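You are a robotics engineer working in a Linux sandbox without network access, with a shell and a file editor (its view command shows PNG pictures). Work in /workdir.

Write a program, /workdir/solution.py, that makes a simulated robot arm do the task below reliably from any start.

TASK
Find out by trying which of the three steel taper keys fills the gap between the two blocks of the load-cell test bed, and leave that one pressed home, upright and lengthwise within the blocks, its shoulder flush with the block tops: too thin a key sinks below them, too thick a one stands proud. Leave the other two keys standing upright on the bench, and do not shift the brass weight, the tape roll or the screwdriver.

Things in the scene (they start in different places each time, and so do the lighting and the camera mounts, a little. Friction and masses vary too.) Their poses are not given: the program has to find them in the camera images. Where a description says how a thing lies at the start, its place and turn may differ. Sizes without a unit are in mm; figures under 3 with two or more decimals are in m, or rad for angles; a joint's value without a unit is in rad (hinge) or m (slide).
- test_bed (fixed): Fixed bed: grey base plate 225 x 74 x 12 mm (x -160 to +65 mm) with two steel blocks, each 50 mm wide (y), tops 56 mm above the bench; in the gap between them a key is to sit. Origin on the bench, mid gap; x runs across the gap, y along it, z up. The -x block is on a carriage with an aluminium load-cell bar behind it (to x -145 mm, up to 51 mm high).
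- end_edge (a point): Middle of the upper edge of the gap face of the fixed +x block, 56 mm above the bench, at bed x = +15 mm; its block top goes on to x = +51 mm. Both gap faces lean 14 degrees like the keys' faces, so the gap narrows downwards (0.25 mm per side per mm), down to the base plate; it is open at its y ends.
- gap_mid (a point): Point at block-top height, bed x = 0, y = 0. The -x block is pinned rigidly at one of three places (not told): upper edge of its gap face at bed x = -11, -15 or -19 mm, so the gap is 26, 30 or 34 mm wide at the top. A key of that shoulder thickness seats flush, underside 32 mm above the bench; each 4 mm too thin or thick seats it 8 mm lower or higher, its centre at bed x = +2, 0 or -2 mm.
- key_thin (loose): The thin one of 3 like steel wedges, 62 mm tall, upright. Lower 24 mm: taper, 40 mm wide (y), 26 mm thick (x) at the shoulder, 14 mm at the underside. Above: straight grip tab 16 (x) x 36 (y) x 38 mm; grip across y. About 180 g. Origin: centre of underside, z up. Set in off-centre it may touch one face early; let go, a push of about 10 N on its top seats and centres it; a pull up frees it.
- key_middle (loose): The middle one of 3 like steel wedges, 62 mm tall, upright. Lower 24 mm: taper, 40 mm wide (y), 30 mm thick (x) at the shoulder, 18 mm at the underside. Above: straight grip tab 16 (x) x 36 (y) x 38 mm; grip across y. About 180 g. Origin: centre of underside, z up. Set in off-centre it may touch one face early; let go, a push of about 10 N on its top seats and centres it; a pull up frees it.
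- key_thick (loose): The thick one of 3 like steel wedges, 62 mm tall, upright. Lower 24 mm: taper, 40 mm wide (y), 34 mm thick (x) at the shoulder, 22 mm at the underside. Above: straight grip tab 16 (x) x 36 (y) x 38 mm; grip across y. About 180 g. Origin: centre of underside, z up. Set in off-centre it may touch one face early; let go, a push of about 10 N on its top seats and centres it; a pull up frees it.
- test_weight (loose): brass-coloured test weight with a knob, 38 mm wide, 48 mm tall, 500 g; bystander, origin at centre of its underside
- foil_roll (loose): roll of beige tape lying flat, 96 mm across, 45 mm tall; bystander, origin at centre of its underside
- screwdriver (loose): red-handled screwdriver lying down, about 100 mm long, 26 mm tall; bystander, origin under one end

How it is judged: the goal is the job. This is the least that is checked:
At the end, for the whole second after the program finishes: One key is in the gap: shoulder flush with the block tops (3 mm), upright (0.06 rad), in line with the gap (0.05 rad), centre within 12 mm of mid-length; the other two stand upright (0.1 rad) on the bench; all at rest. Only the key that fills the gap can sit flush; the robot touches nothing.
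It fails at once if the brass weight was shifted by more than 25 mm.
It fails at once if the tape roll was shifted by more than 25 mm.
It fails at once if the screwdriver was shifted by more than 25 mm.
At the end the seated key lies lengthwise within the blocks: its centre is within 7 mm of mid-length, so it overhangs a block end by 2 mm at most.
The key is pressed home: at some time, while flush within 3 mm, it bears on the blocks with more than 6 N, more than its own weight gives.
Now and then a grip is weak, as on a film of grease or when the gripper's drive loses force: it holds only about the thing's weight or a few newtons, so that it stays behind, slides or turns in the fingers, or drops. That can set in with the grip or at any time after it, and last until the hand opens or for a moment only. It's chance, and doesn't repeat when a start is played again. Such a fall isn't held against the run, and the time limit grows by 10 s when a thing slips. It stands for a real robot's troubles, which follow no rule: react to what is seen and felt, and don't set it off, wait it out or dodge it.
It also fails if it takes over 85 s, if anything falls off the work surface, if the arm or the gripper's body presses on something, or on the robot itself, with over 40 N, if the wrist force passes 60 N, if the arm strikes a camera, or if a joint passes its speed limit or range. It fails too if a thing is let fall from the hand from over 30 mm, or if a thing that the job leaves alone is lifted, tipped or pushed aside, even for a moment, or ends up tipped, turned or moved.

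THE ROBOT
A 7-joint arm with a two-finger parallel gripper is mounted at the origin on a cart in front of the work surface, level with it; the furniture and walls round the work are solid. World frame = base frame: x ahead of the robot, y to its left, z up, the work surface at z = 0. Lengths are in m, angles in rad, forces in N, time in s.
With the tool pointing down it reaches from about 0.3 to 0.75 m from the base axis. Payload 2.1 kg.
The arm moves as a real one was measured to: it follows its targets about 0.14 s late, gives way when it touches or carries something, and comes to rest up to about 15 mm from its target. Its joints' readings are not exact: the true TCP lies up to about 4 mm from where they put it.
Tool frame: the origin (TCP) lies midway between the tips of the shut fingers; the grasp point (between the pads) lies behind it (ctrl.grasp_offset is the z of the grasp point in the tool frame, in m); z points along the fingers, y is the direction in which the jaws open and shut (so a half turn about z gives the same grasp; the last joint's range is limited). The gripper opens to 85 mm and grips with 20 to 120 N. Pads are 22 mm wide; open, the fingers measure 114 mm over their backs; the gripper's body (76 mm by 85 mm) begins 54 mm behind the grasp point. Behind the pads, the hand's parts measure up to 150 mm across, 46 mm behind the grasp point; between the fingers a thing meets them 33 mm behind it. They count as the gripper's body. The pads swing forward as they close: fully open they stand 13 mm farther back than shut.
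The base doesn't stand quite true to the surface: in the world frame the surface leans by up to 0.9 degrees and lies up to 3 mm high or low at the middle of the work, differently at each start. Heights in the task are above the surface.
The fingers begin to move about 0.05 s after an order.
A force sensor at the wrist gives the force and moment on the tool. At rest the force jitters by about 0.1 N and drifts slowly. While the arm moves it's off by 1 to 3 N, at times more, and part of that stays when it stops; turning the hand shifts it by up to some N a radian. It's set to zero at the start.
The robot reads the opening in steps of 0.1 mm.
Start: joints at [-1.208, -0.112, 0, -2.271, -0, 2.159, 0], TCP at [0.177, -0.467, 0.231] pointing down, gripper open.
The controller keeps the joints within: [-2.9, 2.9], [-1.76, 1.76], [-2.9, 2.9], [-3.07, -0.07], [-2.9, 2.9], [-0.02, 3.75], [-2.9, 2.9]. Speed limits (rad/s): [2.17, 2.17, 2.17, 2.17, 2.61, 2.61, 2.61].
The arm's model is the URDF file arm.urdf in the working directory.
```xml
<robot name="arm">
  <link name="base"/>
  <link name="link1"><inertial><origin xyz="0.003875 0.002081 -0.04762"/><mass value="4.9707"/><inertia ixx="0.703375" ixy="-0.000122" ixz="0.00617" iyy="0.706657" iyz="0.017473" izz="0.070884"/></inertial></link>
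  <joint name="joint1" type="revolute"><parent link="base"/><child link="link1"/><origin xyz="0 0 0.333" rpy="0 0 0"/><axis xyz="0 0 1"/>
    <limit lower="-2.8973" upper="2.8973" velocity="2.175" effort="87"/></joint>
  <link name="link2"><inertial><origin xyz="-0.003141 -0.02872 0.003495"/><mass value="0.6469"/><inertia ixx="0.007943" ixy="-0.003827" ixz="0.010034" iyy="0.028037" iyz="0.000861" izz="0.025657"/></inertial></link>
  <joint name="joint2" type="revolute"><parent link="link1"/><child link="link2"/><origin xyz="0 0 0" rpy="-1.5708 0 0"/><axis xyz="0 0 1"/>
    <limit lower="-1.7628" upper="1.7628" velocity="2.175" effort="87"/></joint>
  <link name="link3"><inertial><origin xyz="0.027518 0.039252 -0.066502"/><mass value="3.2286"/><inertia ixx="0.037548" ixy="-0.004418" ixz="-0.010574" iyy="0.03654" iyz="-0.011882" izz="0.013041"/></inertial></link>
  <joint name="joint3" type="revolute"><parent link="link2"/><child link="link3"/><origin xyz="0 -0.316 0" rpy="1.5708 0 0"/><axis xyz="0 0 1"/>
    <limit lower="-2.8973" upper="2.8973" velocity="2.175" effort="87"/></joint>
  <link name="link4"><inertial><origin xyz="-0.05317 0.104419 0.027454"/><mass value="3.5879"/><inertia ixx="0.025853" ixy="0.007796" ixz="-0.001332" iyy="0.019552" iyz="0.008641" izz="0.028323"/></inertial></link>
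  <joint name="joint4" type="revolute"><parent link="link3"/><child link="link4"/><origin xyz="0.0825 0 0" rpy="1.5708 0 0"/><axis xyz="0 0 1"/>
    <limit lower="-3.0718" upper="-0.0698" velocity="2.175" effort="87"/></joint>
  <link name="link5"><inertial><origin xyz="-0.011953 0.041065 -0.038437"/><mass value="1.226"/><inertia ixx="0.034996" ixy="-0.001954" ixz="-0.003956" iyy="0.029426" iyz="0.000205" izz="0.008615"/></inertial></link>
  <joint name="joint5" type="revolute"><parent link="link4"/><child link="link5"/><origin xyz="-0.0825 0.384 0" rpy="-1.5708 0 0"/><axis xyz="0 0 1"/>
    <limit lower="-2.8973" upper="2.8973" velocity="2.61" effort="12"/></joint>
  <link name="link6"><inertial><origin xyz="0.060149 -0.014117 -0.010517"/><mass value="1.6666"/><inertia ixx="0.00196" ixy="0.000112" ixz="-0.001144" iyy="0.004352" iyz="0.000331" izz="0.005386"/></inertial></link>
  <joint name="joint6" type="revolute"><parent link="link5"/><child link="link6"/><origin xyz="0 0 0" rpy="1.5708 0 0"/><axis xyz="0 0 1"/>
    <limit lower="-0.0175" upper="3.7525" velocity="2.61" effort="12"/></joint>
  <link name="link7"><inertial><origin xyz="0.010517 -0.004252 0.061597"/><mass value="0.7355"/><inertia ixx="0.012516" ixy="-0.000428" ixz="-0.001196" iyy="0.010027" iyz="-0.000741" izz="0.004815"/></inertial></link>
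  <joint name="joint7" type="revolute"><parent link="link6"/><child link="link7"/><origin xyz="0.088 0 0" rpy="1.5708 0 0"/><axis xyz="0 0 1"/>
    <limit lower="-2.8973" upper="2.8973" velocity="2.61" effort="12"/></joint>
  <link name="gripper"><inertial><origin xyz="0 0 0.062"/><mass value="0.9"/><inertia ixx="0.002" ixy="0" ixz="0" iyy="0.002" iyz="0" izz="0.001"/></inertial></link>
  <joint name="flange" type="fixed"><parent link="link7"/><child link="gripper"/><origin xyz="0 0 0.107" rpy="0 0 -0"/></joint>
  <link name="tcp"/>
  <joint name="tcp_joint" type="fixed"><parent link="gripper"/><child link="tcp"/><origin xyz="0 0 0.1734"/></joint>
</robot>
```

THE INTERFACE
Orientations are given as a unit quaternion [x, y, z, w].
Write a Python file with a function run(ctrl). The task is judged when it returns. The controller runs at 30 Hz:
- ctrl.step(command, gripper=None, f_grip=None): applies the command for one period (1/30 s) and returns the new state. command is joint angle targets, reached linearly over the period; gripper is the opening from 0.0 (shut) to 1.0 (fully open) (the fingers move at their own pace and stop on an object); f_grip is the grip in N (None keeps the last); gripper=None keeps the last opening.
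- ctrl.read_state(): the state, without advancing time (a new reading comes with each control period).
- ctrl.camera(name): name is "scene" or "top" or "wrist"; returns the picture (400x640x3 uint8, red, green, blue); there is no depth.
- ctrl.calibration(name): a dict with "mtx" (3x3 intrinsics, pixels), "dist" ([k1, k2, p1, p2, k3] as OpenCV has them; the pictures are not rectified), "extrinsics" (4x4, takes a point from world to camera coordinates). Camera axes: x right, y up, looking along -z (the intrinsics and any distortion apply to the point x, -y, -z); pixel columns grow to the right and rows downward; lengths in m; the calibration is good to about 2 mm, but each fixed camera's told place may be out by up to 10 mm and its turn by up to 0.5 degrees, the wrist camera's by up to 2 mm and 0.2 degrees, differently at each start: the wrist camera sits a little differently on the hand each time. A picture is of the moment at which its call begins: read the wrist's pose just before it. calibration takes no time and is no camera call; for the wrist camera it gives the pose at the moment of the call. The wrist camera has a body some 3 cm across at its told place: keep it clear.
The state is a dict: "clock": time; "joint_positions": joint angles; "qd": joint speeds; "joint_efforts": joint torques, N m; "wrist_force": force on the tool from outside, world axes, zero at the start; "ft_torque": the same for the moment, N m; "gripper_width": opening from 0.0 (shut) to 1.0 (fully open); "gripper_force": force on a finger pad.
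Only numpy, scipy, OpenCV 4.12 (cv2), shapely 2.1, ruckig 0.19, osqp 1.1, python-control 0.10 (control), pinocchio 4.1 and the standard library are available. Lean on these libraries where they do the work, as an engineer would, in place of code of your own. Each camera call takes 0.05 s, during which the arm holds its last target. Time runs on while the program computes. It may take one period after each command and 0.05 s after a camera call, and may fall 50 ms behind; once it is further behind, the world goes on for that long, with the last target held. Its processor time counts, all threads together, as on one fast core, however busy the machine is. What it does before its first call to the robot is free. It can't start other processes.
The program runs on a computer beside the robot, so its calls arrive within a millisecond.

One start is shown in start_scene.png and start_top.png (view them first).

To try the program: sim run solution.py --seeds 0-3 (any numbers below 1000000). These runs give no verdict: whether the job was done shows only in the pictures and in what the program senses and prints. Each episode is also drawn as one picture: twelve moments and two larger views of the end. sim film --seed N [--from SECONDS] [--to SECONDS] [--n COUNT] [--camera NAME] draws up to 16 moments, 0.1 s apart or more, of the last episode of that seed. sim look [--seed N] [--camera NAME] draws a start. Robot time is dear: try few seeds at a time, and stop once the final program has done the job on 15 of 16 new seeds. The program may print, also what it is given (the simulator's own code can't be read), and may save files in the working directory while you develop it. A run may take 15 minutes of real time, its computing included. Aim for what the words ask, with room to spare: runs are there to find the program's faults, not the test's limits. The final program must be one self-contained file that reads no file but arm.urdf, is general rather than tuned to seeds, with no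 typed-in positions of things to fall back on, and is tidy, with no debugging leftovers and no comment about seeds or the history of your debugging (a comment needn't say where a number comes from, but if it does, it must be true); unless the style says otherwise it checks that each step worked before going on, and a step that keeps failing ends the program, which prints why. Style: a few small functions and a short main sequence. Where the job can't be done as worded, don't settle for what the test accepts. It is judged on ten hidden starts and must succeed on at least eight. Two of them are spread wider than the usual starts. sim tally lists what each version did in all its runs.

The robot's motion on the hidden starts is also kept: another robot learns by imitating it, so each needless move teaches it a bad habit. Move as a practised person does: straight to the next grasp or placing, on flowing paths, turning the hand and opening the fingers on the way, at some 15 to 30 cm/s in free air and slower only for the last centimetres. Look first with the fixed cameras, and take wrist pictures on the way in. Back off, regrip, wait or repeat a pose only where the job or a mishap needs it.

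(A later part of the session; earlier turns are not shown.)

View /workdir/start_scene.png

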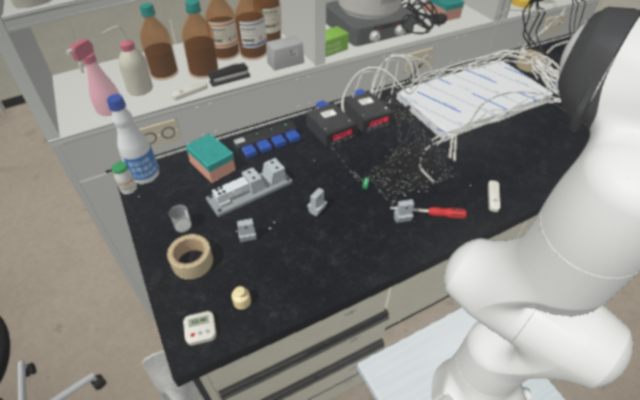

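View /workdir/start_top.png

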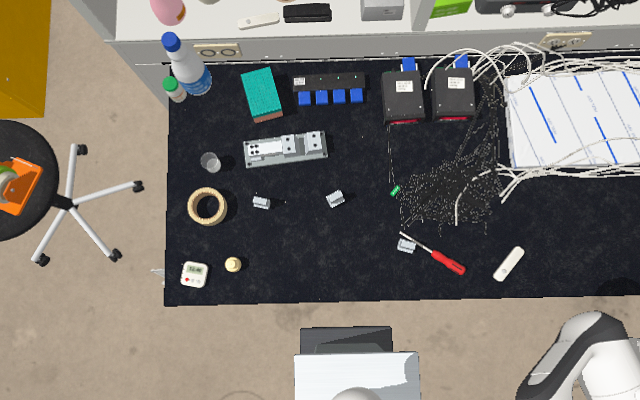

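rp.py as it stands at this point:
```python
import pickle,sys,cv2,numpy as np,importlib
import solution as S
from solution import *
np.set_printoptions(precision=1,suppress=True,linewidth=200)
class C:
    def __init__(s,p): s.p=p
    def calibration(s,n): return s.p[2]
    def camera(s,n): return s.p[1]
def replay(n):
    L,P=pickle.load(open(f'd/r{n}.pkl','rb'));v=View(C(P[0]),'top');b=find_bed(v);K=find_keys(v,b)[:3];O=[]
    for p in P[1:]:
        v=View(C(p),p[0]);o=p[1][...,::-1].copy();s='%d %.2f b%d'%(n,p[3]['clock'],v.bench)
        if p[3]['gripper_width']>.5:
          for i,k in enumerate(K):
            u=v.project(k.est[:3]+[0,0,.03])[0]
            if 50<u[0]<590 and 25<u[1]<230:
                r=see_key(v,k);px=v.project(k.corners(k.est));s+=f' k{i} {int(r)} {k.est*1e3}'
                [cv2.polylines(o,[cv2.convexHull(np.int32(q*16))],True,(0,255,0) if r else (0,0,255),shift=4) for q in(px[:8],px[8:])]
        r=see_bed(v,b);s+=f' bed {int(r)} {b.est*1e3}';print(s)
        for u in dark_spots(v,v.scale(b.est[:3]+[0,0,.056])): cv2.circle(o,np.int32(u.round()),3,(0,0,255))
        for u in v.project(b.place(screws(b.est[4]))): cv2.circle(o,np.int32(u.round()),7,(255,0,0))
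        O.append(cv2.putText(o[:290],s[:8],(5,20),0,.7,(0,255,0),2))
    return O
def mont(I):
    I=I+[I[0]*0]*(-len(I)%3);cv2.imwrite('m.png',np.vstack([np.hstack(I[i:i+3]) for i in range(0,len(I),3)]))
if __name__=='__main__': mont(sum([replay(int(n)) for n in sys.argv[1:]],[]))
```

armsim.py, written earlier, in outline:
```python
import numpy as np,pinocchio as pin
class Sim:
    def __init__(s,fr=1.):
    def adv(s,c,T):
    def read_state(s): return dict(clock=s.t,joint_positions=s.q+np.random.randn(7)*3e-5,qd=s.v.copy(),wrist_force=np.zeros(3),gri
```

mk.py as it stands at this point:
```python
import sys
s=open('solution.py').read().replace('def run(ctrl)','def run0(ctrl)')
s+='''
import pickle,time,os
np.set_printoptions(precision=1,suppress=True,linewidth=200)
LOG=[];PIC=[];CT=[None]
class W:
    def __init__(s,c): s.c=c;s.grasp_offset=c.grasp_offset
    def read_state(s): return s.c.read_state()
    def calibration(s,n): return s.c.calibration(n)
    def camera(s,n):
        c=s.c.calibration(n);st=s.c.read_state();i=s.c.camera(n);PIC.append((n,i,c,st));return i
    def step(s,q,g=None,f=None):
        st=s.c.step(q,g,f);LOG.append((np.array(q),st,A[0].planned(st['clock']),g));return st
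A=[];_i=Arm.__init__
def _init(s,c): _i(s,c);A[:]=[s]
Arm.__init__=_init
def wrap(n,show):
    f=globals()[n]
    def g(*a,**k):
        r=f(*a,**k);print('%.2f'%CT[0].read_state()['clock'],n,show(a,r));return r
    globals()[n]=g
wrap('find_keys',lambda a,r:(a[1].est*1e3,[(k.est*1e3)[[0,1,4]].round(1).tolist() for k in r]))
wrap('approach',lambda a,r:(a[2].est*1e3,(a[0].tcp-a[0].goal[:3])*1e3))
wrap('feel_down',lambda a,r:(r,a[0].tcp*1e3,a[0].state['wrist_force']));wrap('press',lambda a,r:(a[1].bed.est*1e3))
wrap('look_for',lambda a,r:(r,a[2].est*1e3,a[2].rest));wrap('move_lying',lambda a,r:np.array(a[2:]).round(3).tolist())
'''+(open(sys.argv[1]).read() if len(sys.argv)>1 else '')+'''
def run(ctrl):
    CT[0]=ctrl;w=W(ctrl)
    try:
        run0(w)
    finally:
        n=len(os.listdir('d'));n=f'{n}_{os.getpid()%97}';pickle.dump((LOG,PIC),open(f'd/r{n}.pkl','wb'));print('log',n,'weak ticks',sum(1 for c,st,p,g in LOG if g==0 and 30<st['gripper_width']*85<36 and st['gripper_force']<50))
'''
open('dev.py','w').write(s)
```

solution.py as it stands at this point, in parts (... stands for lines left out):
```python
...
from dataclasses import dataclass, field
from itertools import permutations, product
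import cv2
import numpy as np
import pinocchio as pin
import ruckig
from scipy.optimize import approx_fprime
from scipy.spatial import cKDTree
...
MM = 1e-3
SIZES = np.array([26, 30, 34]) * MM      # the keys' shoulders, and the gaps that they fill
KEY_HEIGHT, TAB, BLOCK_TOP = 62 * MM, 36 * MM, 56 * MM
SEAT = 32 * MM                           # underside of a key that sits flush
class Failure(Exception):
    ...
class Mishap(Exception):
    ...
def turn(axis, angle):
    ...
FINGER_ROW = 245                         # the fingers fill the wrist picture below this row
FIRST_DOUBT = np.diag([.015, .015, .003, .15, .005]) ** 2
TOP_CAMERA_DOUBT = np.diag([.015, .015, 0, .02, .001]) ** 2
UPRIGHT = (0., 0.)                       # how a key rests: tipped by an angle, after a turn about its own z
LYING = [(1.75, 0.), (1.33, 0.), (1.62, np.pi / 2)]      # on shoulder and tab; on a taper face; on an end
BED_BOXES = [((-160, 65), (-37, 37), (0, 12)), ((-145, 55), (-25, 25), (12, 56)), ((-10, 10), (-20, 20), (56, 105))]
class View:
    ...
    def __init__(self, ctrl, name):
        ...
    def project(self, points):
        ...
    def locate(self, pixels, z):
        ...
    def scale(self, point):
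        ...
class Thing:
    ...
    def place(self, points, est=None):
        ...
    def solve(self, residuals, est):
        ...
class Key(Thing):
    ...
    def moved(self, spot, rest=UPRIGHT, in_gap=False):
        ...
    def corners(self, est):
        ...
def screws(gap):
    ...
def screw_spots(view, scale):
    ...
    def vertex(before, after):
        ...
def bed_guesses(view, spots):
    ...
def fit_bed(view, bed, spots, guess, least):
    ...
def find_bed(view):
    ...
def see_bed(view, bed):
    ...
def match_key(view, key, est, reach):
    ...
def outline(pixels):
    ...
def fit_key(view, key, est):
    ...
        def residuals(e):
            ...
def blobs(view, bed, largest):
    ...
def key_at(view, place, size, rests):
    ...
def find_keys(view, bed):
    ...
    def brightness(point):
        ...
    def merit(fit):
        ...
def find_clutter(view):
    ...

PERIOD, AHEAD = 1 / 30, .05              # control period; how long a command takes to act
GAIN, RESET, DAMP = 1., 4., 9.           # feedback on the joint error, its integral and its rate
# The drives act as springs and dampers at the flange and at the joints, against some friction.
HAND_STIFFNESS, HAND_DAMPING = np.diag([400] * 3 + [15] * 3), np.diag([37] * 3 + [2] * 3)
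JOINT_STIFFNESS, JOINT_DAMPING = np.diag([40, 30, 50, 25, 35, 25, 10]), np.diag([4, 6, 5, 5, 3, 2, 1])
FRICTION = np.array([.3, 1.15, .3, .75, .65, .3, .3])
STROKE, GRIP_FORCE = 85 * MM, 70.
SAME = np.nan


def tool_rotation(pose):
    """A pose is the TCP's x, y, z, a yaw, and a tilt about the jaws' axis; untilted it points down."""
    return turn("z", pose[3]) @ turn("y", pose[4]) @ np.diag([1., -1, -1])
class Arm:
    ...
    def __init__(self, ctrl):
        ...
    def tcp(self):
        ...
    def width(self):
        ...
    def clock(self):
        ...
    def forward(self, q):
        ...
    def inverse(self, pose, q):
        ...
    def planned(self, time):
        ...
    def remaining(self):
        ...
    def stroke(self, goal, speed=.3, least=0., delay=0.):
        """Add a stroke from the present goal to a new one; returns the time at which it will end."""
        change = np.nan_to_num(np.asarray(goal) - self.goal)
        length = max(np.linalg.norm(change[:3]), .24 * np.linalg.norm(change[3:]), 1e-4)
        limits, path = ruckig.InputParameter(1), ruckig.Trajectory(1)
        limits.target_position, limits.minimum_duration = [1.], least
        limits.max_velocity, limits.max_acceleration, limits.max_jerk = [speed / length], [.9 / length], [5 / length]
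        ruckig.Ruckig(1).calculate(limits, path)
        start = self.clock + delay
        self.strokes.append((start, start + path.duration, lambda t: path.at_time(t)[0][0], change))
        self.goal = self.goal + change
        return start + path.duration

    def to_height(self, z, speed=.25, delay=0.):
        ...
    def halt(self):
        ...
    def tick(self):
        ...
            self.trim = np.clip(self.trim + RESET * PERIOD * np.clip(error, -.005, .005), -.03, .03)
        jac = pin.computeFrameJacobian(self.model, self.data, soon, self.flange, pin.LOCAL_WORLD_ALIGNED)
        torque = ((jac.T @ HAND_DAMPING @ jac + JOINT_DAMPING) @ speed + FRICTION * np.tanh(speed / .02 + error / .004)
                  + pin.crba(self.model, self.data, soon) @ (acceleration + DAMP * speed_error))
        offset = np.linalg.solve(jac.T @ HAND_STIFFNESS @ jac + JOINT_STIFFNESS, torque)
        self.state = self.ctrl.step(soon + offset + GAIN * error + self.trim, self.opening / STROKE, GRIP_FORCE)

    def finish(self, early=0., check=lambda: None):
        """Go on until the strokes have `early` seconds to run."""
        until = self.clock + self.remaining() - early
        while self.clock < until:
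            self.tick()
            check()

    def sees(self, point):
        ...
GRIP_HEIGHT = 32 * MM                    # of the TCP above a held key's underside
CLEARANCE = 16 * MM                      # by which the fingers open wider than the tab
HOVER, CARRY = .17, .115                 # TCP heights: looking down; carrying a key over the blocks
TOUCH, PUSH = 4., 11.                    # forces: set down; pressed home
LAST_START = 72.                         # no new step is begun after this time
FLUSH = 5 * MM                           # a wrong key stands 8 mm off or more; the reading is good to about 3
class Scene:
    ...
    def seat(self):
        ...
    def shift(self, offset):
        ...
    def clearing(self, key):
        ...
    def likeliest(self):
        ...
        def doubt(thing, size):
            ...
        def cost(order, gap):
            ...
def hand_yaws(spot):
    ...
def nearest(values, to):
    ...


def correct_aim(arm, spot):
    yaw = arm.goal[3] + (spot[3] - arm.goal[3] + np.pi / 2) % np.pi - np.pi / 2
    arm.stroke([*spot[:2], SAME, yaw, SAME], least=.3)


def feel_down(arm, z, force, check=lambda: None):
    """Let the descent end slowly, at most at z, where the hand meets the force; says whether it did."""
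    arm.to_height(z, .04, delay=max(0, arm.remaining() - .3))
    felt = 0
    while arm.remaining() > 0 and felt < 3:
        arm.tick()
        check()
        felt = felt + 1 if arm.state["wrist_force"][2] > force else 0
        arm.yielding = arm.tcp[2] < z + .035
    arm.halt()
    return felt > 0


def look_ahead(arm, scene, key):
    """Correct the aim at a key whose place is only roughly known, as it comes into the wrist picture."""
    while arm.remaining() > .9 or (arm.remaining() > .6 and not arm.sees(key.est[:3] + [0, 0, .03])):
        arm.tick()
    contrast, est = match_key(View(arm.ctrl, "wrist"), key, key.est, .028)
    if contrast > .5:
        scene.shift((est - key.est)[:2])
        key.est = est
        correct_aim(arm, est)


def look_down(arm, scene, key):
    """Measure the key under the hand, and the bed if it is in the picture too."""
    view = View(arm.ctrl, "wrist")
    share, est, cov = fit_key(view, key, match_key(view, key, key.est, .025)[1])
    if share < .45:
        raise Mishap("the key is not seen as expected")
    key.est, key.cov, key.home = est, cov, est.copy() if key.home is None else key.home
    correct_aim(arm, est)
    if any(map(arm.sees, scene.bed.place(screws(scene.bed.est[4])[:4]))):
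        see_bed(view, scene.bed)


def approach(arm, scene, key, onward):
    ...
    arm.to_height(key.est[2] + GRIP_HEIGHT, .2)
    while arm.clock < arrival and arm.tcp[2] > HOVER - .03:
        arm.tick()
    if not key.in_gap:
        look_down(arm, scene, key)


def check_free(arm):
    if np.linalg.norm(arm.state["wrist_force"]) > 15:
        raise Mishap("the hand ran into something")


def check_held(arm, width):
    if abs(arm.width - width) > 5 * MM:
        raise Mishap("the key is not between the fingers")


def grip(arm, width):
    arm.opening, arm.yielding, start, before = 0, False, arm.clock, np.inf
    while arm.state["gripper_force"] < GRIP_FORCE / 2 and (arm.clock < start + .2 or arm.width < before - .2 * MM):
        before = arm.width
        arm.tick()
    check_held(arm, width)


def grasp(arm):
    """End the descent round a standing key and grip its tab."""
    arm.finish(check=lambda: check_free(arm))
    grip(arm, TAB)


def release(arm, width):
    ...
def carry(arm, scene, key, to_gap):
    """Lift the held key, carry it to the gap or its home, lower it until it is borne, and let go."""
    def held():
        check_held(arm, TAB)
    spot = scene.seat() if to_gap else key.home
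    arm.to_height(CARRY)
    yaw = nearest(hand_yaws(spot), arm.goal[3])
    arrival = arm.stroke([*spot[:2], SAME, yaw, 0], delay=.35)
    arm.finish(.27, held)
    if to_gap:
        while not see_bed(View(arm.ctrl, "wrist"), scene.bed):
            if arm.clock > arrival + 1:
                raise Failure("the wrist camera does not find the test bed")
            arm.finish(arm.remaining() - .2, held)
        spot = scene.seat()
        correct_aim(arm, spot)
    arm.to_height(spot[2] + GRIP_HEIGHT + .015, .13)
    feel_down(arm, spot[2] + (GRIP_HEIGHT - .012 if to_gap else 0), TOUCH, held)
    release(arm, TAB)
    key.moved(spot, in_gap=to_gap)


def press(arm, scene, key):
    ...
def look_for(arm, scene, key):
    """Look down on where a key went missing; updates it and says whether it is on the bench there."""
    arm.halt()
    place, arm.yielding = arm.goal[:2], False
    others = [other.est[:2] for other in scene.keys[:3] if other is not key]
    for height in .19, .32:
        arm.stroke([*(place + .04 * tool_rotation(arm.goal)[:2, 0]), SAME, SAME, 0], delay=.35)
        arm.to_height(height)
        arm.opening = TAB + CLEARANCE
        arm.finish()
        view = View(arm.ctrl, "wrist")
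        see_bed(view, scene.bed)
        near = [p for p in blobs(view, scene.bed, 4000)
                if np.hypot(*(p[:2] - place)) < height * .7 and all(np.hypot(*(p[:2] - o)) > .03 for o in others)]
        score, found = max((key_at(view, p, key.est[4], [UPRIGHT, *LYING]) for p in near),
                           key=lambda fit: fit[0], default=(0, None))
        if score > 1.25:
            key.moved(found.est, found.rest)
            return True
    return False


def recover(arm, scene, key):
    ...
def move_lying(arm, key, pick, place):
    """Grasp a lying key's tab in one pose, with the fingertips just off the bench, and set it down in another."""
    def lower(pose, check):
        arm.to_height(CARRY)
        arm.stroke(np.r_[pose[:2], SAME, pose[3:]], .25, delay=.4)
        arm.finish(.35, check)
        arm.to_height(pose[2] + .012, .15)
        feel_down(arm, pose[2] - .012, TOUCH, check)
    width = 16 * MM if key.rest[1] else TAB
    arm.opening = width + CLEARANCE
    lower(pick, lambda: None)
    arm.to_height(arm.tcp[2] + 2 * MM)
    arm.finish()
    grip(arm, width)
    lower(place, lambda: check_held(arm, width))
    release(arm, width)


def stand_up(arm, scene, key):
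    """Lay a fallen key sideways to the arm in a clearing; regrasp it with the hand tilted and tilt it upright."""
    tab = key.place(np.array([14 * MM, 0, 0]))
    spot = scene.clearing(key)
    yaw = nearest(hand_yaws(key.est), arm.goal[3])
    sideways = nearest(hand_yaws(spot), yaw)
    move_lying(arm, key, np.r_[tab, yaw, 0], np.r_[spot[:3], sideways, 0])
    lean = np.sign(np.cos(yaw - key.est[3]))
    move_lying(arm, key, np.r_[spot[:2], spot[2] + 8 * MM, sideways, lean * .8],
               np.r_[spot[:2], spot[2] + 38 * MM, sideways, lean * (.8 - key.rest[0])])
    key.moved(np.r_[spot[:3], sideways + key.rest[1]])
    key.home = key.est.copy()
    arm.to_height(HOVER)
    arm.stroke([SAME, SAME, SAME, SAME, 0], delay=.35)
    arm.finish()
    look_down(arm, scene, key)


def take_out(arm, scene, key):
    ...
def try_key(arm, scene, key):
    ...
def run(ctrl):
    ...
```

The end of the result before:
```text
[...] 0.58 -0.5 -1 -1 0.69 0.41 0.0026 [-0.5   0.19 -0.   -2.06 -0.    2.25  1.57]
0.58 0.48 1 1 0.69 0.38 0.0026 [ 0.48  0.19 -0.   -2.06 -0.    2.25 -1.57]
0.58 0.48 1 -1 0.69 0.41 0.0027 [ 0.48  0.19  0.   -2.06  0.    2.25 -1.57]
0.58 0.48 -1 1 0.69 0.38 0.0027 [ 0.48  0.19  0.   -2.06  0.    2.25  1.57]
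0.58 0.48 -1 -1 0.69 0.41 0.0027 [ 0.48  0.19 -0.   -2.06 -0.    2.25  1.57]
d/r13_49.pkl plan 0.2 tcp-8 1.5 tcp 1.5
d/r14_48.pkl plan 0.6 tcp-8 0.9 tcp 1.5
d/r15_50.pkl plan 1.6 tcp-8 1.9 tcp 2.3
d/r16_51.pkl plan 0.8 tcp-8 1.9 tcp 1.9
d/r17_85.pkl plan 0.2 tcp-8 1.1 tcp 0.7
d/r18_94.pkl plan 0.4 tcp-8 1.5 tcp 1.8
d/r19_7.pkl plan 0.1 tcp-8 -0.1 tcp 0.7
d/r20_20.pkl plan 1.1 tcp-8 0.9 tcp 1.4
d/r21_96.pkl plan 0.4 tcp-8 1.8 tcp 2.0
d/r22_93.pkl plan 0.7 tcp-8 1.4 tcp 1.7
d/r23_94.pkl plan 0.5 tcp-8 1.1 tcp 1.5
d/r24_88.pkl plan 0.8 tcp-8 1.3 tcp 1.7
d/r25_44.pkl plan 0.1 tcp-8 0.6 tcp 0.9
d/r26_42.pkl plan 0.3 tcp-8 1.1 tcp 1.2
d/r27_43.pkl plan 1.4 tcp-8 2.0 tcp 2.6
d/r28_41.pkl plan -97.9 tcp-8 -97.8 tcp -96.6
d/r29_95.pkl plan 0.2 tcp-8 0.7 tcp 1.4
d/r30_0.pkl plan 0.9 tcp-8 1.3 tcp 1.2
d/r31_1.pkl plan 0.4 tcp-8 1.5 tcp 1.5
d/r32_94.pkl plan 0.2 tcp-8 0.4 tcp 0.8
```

```bash
cd /workdir; cat > tw.py <<'E'
from rp import *
import armsim
np.set_printoptions(precision=2)
for kx,ky in((.3,.4),(.34,.3),(.33,0),(.36,-.25),(.55,.35)):
 for ky_ in(0,1,2,2.6):
  s=armsim.Sim();a=Arm(s);k=np.array([kx,ky,0,ky_]);on=np.array([.72,0,0,-1.7])
  yaw=min(hand_yaws(k),key=lambda y: abs(y - a.goal[3]) + 1.1 * abs(hand_yaws(on) - y).min());mx=np.zeros(7);mg=9
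  def go(e):
    global mx,mg
    while a.remaining()>e: a.tick();mx=np.maximum(mx,abs(s.v)/a.model.velocityLimit);mg=min(mg,(s.q-a.model.lowerPositionLimit).min(),(a.model.upperPositionLimit-s.q).min())
  a.stroke([kx,ky,.17,yaw,0]);go(.9);s.adv(s.c,.05);go(.4);a.to_height(.03,.2);go(0);m1=mx.max();mx*=0
  a.to_height(.115);a.stroke([.72,0,SAME,nearest(hand_yaws(on),yaw),0],delay=.35);go(.27);s.adv(s.c,.05);go(0)
  print(kx,ky,'%.2f %.2f | %.2f %.2f margin %.2f'%(yaw,a.goal[3],m1,mx.max(),mg))
E
OMP_NUM_THREADS=1 python tw.py
```

```text
0.3 0.4 0.00 1.44 | 0.57 0.53 margin 0.03
0.3 0.4 1.00 1.44 | 0.57 0.45 margin 0.03
0.3 0.4 -1.14 -1.70 | 0.57 0.45 margin 0.03
0.3 0.4 -0.54 -1.70 | 0.57 0.45 margin 0.03
0.34 0.3 0.00 1.44 | 0.51 0.58 margin 0.10
0.34 0.3 1.00 1.44 | 0.51 0.49 margin 0.10
0.34 0.3 -1.14 -1.70 | 0.51 0.49 margin 0.10
0.34 0.3 -0.54 -1.70 | 0.51 0.49 margin 0.10
0.33 0 0.00 1.44 | 0.48 0.62 margin 0.13
0.33 0 -2.14 -1.70 | 0.65 0.62 margin 0.13
0.33 0 -1.14 -1.70 | 0.49 0.62 margin 0.13
0.33 0 -0.54 -1.70 | 0.49 0.62 margin 0.13
0.36 -0.25 0.00 1.44 | 0.33 0.51 margin 0.47
0.36 -0.25 -2.14 -1.70 | 0.69 0.51 margin 0.47
0.36 -0.25 -1.14 -1.70 | 0.33 0.51 margin 0.47
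0.36 -0.25 -0.54 -1.70 | 0.33 0.53 margin 0.47
0.55 0.35 0.00 1.44 | 0.43 0.61 margin 0.33
0.55 0.35 1.00 1.44 | 0.43 0.31 margin 0.33
0.55 0.35 -1.14 -1.70 | 0.43 0.26 margin 0.33
0.55 0.35 -0.54 -1.70 | 0.43 0.26 margin 0.33
```

```bash
cd /workdir; python - <<'E'
s=open('solution.py').read()
def rep(a,b):
    global s
    assert s.count(a)==1,a
    s=s.replace(a,b)
rep("""        self.goal = self.goal + change
""","""        middle = self.goal[:2] + change[:2] / 2
        if np.hypot(*change[:2]) > .3 and np.hypot(*middle) < INNER_REACH:          # bow round the base
            bow = np.r_[middle * (INNER_REACH / np.hypot(*middle) - 1), 0, 0, 0]
            self.strokes.append((start, start + path.duration,
                                 lambda t: 1 + np.sin(np.pi * path.at_time(t)[0][0]), bow))
        self.goal = self.goal + change
""")
rep("STROKE, GRIP_FORCE = 85 * MM, 70.","STROKE, GRIP_FORCE, INNER_REACH = 85 * MM, 70., .33")
rep('''def check_held(arm, width):
    if abs(arm.width - width) > 5 * MM:
        raise Mishap("the key is not between the fingers")
''','''def check_held(arm):
    if arm.width < 10 * MM:
        raise Mishap("the key has slipped from the fingers")
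''')
rep("""        arm.tick()
    check_held(arm, width)
""","""        arm.tick()
    if abs(arm.width - width) > 6 * MM:
        raise Mishap("the fingers did not close on the key's tab")
""")
rep('''    def held():
        check_held(arm, TAB)
''','')
s=s.replace(", held)",", check_held)").replace("lambda: check_held(arm, width)","check_held").replace("lambda: check_free(arm)","check_free")
s=s.replace("check=lambda: None","check=lambda arm: None").replace("lower(pick, lambda: None)","lower(pick, lambda arm: None)")
rep("            check()\n","            check(self)\n");rep("        check()\n","        check(arm)\n")
rep("pose[3:]], .25, delay=.4)","pose[3:]], .22, delay=.4)");rep("SAME, SAME, SAME, SAME, 0], delay","SAME, SAME, SAME, SAME, 0], .22, delay");rep("SAME, SAME, 0], delay=.35)\n        arm.to","SAME, SAME, 0], .22, delay=.35)\n        arm.to")
rep("""    share, est, cov = fit_key(view, key, match_key(view, key, key.est, .025)[1])
    if share < .45:""","""    contrast, est = match_key(view, key, key.est, .025)
    share, est, cov = fit_key(view, key, est)
    if min(contrast, share) < .45:""")
open('solution.py','w').write(s)
s=open('mk.py').read()
s=s.replace("wrap('look_for'","""_ld=look_down
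def look_down(arm,scene,key):
    f=globals()['fit_key'];m=globals()['match_key']
    def g(*a): r=f(*a);print('   share %.2f'%r[0],'bench',a[0].bench);return r
    def h(*a): r=m(*a);print('   contrast %.2f'%r[0],end='');return r
    globals().update(fit_key=g,match_key=h)
    try:_ld(arm,scene,key)
    finally: globals().update(fit_key=f,match_key=m)
wrap('look_for'""")
open('mk.py','w').write(s)
E
OMP_NUM_THREADS=1 python tw.py | awk 'NR%3==1'; python mk.py; sim run dev.py --seeds 100-111 | grep -v -e printed -e drawn -e done:
```

```text
0.3 0.4 0.00 1.44 | 0.42 0.53 margin 0.25
0.3 0.4 -0.54 -1.70 | 0.42 0.45 margin 0.25
0.34 0.3 -1.14 -1.70 | 0.42 0.49 margin 0.24
0.33 0 -2.14 -1.70 | 0.65 0.62 margin 0.13
0.36 -0.25 0.00 1.44 | 0.33 0.51 margin 0.47
0.36 -0.25 -0.54 -1.70 | 0.33 0.53 margin 0.47
0.55 0.35 -1.14 -1.70 | 0.43 0.26 margin 0.33
seed 100: ran (9.82 s, 0.05 s of it while the program computed)
  peaks (forces smoothed over 0.04 s; joint_speed as a share of its limit): {'wrist_N': 18.17, 'joint_speed': 0.45}
    0.05 find_keys (array([  637.9,   -45.9,    -1.3, -1886.5,    33.6]), [[422.9, 89.9, 33.0], [503.6, 116.8, 29.6], [488.0, -87.5, 27.1], [649.2, 428.5, 33.3]])
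       contrast 0.92   share 0.80 bench 57.0
    2.70 approach (array([ 424.5,  104.5,   -1.9, 1449.4,   34.4]), array([  2. ,   2.8, 105.5]))
    6.05 feel_down (True, array([645.6, -27.8,  62.3]), array([-3.1,  0.8,  7.3]))
    7.58 feel_down (True, array([644.1, -29.4,  92.6]), array([-4.8,  0.7, 15.7]))
    8.52 press [  641.8   -29.7     0.8 -1887.3    33.6]
    tried a key of about 34 mm: its shoulder stands -2.2 mm from flush
    log 36_84 weak ticks 1
seed 101: ran (9.23 s, 0.07 s of it while the program computed)
  peaks (forces smoothed over 0.04 s; joint_speed as a share of its limit): {'wrist_N': 18.31, 'joint_speed': 0.39}
    0.12 find_keys (array([  640.9,    23.9,    -0.3, -1504.8,    25.6]), [[435.6, 304.8, 34.9], [413.9, -118.1, 29.5], [551.6, 53.8, 25.1], [647.8, 390.9, 34.4]])
       contrast 0.89   share 0.79 bench 33.0
    2.82 approach (array([ 549.7,   57.6,    2. , 1514.7,   25.5]), array([  1.2,   1.7, 105.5]))
    5.57 feel_down (True, array([641. ,  26.4,  65.1]), array([-2.4,  2.9,  5.6]))
    7.00 feel_down (True, array([641.7,  24.4,  94.1]), array([-4.2,  0.1, 15.7]))
    7.93 press [  640.     26.     -1.7 -1501.7    26.5]
    tried a key of about 25 mm: its shoulder stands +1.7 mm from flush
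    log 34_90 weak ticks 1
seed 102: ran (9.48 s, 0.05 s of it while the program computed)
  peaks (forces smoothed over 0.04 s; joint_speed as a share of its limit): {'wrist_N': 17.08, 'joint_speed': 0.41}
    0.10 find_keys (array([  691.7,   119.3,    -0.3, -1708.2,    34.3]), [[550.9, -0.8, 34.1], [436.1, 73.7, 28.4], [515.5, 103.0, 26.6]])
       contrast 0.93   share 0.74 bench 100.0
    2.63 approach (array([535.3,  -3.3,   2.4, 465.8,  33.6]), array([  3.2,   3.5, 106. ]))
    5.82 feel_down (True, array([678.2, 116.1,  64.7]), array([-3.1, -1.7,  7. ]))
    7.25 feel_down (True, array([678.3, 118.2,  93. ]), array([-3.8, -1. , 15. ]))
    8.18 press [  676.9   116.2    -3.8 -1706.4    34.4]
    tried a key of about 34 mm: its shoulder stands +2.8 mm from flush
    log 33_87 weak ticks 1
seed 103: ran (9.46 s, 0.06 s of it while the program computed)
  peaks (forces smoothed over 0.04 s; joint_speed as a share of its limit): {'wrist_N': 17.87, 'joint_speed': 0.35}
    0.11 find_keys (array([  645. ,   123.2,    -1.1, -1314.8,    29.1]), [[413.4, 142.1, 34.2], [491.5, 322.1, 27.0], [575.4, 36.5, 28.9], [676.1, 392.3, 33.4]])
       contrast 0.93   share 0.78 bench 46.0
    2.81 approach (array([ 574.2,   20.8,    0.1, 1645.4,   29.4]), array([  2. ,   1. , 105.9]))
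    5.69 feel_down (True, array([645.4, 108.4,  63.6]), array([-3.1,  0.3,  7.9]))
    7.22 feel_down (True, array([646. , 107.3,  92.6]), array([-4. , -0.2, 15.3]))
    8.16 press [  645.3   107.5    -0.1 -1315.2    30.1]
    tried a key of about 29 mm: its shoulder stands -1.2 mm from flush
    log 35_93 weak ticks 1
seed 104: ran (9.8 s, 0.07 s of it while the program computed)
  peaks (forces smoothed over 0.04 s; joint_speed as a share of its limit): {'wrist_N': 17.86, 'joint_speed': 0.4}
    0.12 find_keys (array([  643.1,   171.9,    -1.6, -1828. ,    33.1]), [[390.1, 138.1, 30.4], [482.4, -15.6, 34.8], [539.3, 156.2, 25.2], [627.4, 384.7, 35.7]])
       contrast 0.94   share 0.89 bench 84.0
    2.48 approach (array([ 492.3,  -15.9,    0.6, 2957.8,   34. ]), array([  3. ,   2.7, 105.9]))
    6.10 feel_down (True, array([653.9, 173.1,  64.4]), array([-3.4, -2.7,  7.3]))
    7.57 feel_down (True, array([653.9, 174.7,  93.4]), array([-4.5, -1.4, 15.1]))
    8.50 press [  652.2   173.3     0.1 -1827.2    33.5]
    tried a key of about 34 mm: its shoulder stands -0.7 mm from flush
    log 37_22 weak ticks 1
seed 105: ran (10.25 s, 0.05 s of it while the program computed)
  peaks (forces smoothed over 0.04 s; joint_speed as a share of its limit): {'wrist_N': 17.69, 'joint_speed': 0.56}
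    0.10 find_keys (array([  710.6,    30.9,    -0.6, -1574.7,    25.8]), [[464.5, 157.4, 30.4], [555.2, 112.5, 28.2], [569.3, 5.6, 33.2], [637.4, 413.7, 26.6]])
       contrast 0.80   share 0.85 bench 83.0
    2.97 approach (array([541.8, 104. ,   2.3, 384.5,  26.3]), array([  3.4,   5.7, 105.7]))
    6.48 feel_down (True, array([699. ,  19.8,  63. ]), array([-3.5, -1.8,  7.1]))
    8.02 feel_down (True, array([698.6,  19.8,  95.8]), array([-4.7, -1.2, 16. ]))
    8.95 press [  697.1    22.7     1.4 -1556.9    26.1]
    tried a key of about 26 mm: its shoulder stands +0.4 mm from flush
    log 40_25 weak ticks 1
seed 106: ran (10.0 s)
  peaks (forces smoothed over 0.04 s; joint_speed as a share of its limit): {'wrist_N': 16.56, 'joint_speed': 0.52}
    0.05 find_keys (array([  673.4,   102. ,    -0.6, -1600.4,    33.6]), [[385.3, 166.7, 33.3], [528.6, -54.1, 27.4], [537.9, 247.4, 25.0], [641.2, 384.2, 33.5]])
       contrast 0.85   share 0.84 bench 66.0
    2.82 approach (array([ 385.1,  173.8,    0.3, 1828.4,   33.9]), array([  0.2,   3.4, 105.4]))
    6.27 feel_down (True, array([676.8, 116. ,  65.9]), array([-2. ,  0.8,  7.1]))
    7.77 feel_down (True, array([675.8, 113.9,  95.9]), array([-3.2, -1. , 14.6]))
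    8.70 press [  674.8   111.8     3.1 -1592.7    33.1]
    tried a key of about 34 mm: its shoulder stands -1.2 mm from flush
    log 38_28 weak ticks 1
seed 107: ran (9.96 s, 0.06 s of it while the program computed)
  peaks (forces smoothed over 0.04 s; joint_speed as a share of its limit): {'wrist_N': 17.86, 'joint_speed': 0.49}
    0.11 find_keys (array([  694. ,    43.8,    -1.1, -1401.6,    29.2]), [[452.1, 14.0, 34.2], [578.5, 43.9, 31.4], [530.9, 144.5, 26.4], [646.6, 372.8, 36.3]])
       contrast 0.94   share 0.81 bench 47.0
    2.84 approach (array([ 577.2,   57.8,    1.8, 2911.3,   30.7]), array([  1.5,   3. , 105.5]))
    6.22 feel_down (True, array([696.6,  56.7,  63.3]), array([-2.9, -0.5,  7.3]))
    7.72 feel_down (True, array([695.8,  58.7,  93.2]), array([-3.8, -0. , 15.7]))
    8.66 press [  695.2    57.1     1.  -1399.1    27.6]
    tried a key of about 31 mm: its shoulder stands -1.8 mm from flush
    log 39_46 weak ticks 1
seed 108: ran (9.97 s)
  peaks (forces smoothed over 0.04 s; joint_speed as a share of its limit): {'wrist_N': 17.14, 'joint_speed': 0.37}
    0.05 find_keys (array([  660. ,    81.2,     0.1, -1674.6,    30.1]), [[532.9, 204.0, 30.7], [470.1, 17.3, 33.5], [537.5, 308.2, 27.1], [666.7, 398.1, 35.5]])
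       contrast 0.93   share 0.75 bench 56.0
    3.15 approach (array([ 529.7,  212.3,    3.7, 2369.2,   29.7]), array([  3. ,   3.8, 105.3]))
    6.33 feel_down (True, array([658.6,  90.9,  64.5]), array([-2.7,  1.6,  7.2]))
    7.73 feel_down (True, array([658.1,  88.8,  98.4]), array([-3.7, -1. , 14.9]))
    8.67 press [  656.8    88.9     1.7 -1672.7    30.3]
    tried a key of about 30 mm: its shoulder stands +2.7 mm from flush
    log 41_57 weak ticks 1
seed 109: ran (9.57 s)
  peaks (forces smoothed over 0.04 s; joint_speed as a share of its limit): {'wrist_N': 13.75, 'joint_speed': 0.38}
    0.05 find_keys (array([  651.2,    79.2,    -1.3, -1677.3,    29.7]), [[508.1, 187.6, 29.7], [468.0, 84.4, 33.7], [495.8, -146.4, 26.6], [643.6, 404.3, 34.1]])
       contrast 0.93   share 0.82 bench 50.0
    3.05 approach (array([ 512.3,  204.8,    1.6, 1795.8,   29.4]), array([  1.3,   4. , 105.2]))
    6.03 feel_down (True, array([657.1,  98.7,  66.2]), array([-3. ,  1.1,  8. ]))
    7.33 feel_down (True, array([656.3,  95.3,  97.4]), array([-3.1, -1.1, 12. ]))
    8.27 press [  655.7    94.5    -0.1 -1686.7    31.1]
    tried a key of about 29 mm: its shoulder stands +3.5 mm from flush
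    log 42_65 weak ticks 1
seed 110: ran (9.92 s, 0.06 s of it while the program computed)
  peaks (forces smoothed over 0.04 s; joint_speed as a share of its limit): {'wrist_N': 20.09, 'joint_speed': 0.45}
    0.11 find_keys (array([  657.6,    62.2,    -0.9, -1564.9,    33.6]), [[392.7, 181.0, 29.8], [528.1, 203.8, 33.0], [527.4, -63.4, 24.8], [608.9, 352.1, 35.0]])
       contrast 0.90   share 0.79 bench 55.0
    3.17 approach (array([ 543.4,  206.7,    4.4, 1685.9,   33.6]), array([  1.9,   3.2, 104.8]))
    6.22 feel_down (True, array([674.3,  67.1,  67.3]), array([-2.9,  0.5,  8.1]))
    7.69 feel_down (True, array([674.5,  67. ,  96.6]), array([-4.9, -0.8, 17.4]))
    8.62 press [  673.5    64.7     2.1 -1565.     34.4]
    tried a key of about 34 mm: its shoulder stands +0.5 mm from flush
    log 44_69 weak ticks 44
seed 111: ran (9.59 s, 0.06 s of it while the program computed)
  peaks (forces smoothed over 0.04 s; joint_speed as a share of its limit): {'wrist_N': 17.92, 'joint_speed': 0.61}
    0.11 find_keys (array([  645. ,     8.4,    -0.6, -1461.5,    25.6]), [[506.1, 219.9, 33.8], [512.3, 96.4, 25.8], [493.9, -156.5, 30.0], [641.0, 348.8, 30.3]])
       contrast 0.92   share 0.87 bench 50.0
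    2.84 approach (array([510. , 107.2,   2.2, 928.5,  25.4]), array([  0.5,   3.9, 105.1]))
    5.92 feel_down (True, array([645.4,  21.2,  64.1]), array([-2.9,  2.7,  8.6]))
    7.36 feel_down (True, array([645.8,  18.7,  96.4]), array([-4. , -0.1, 15.5]))
    8.29 press [  644.8    21.1     1.2 -1454.5    26.4]
    tried a key of about 25 mm: its shoulder stands +1.1 mm from flush
    log 43_72 weak ticks 1
12 run
```

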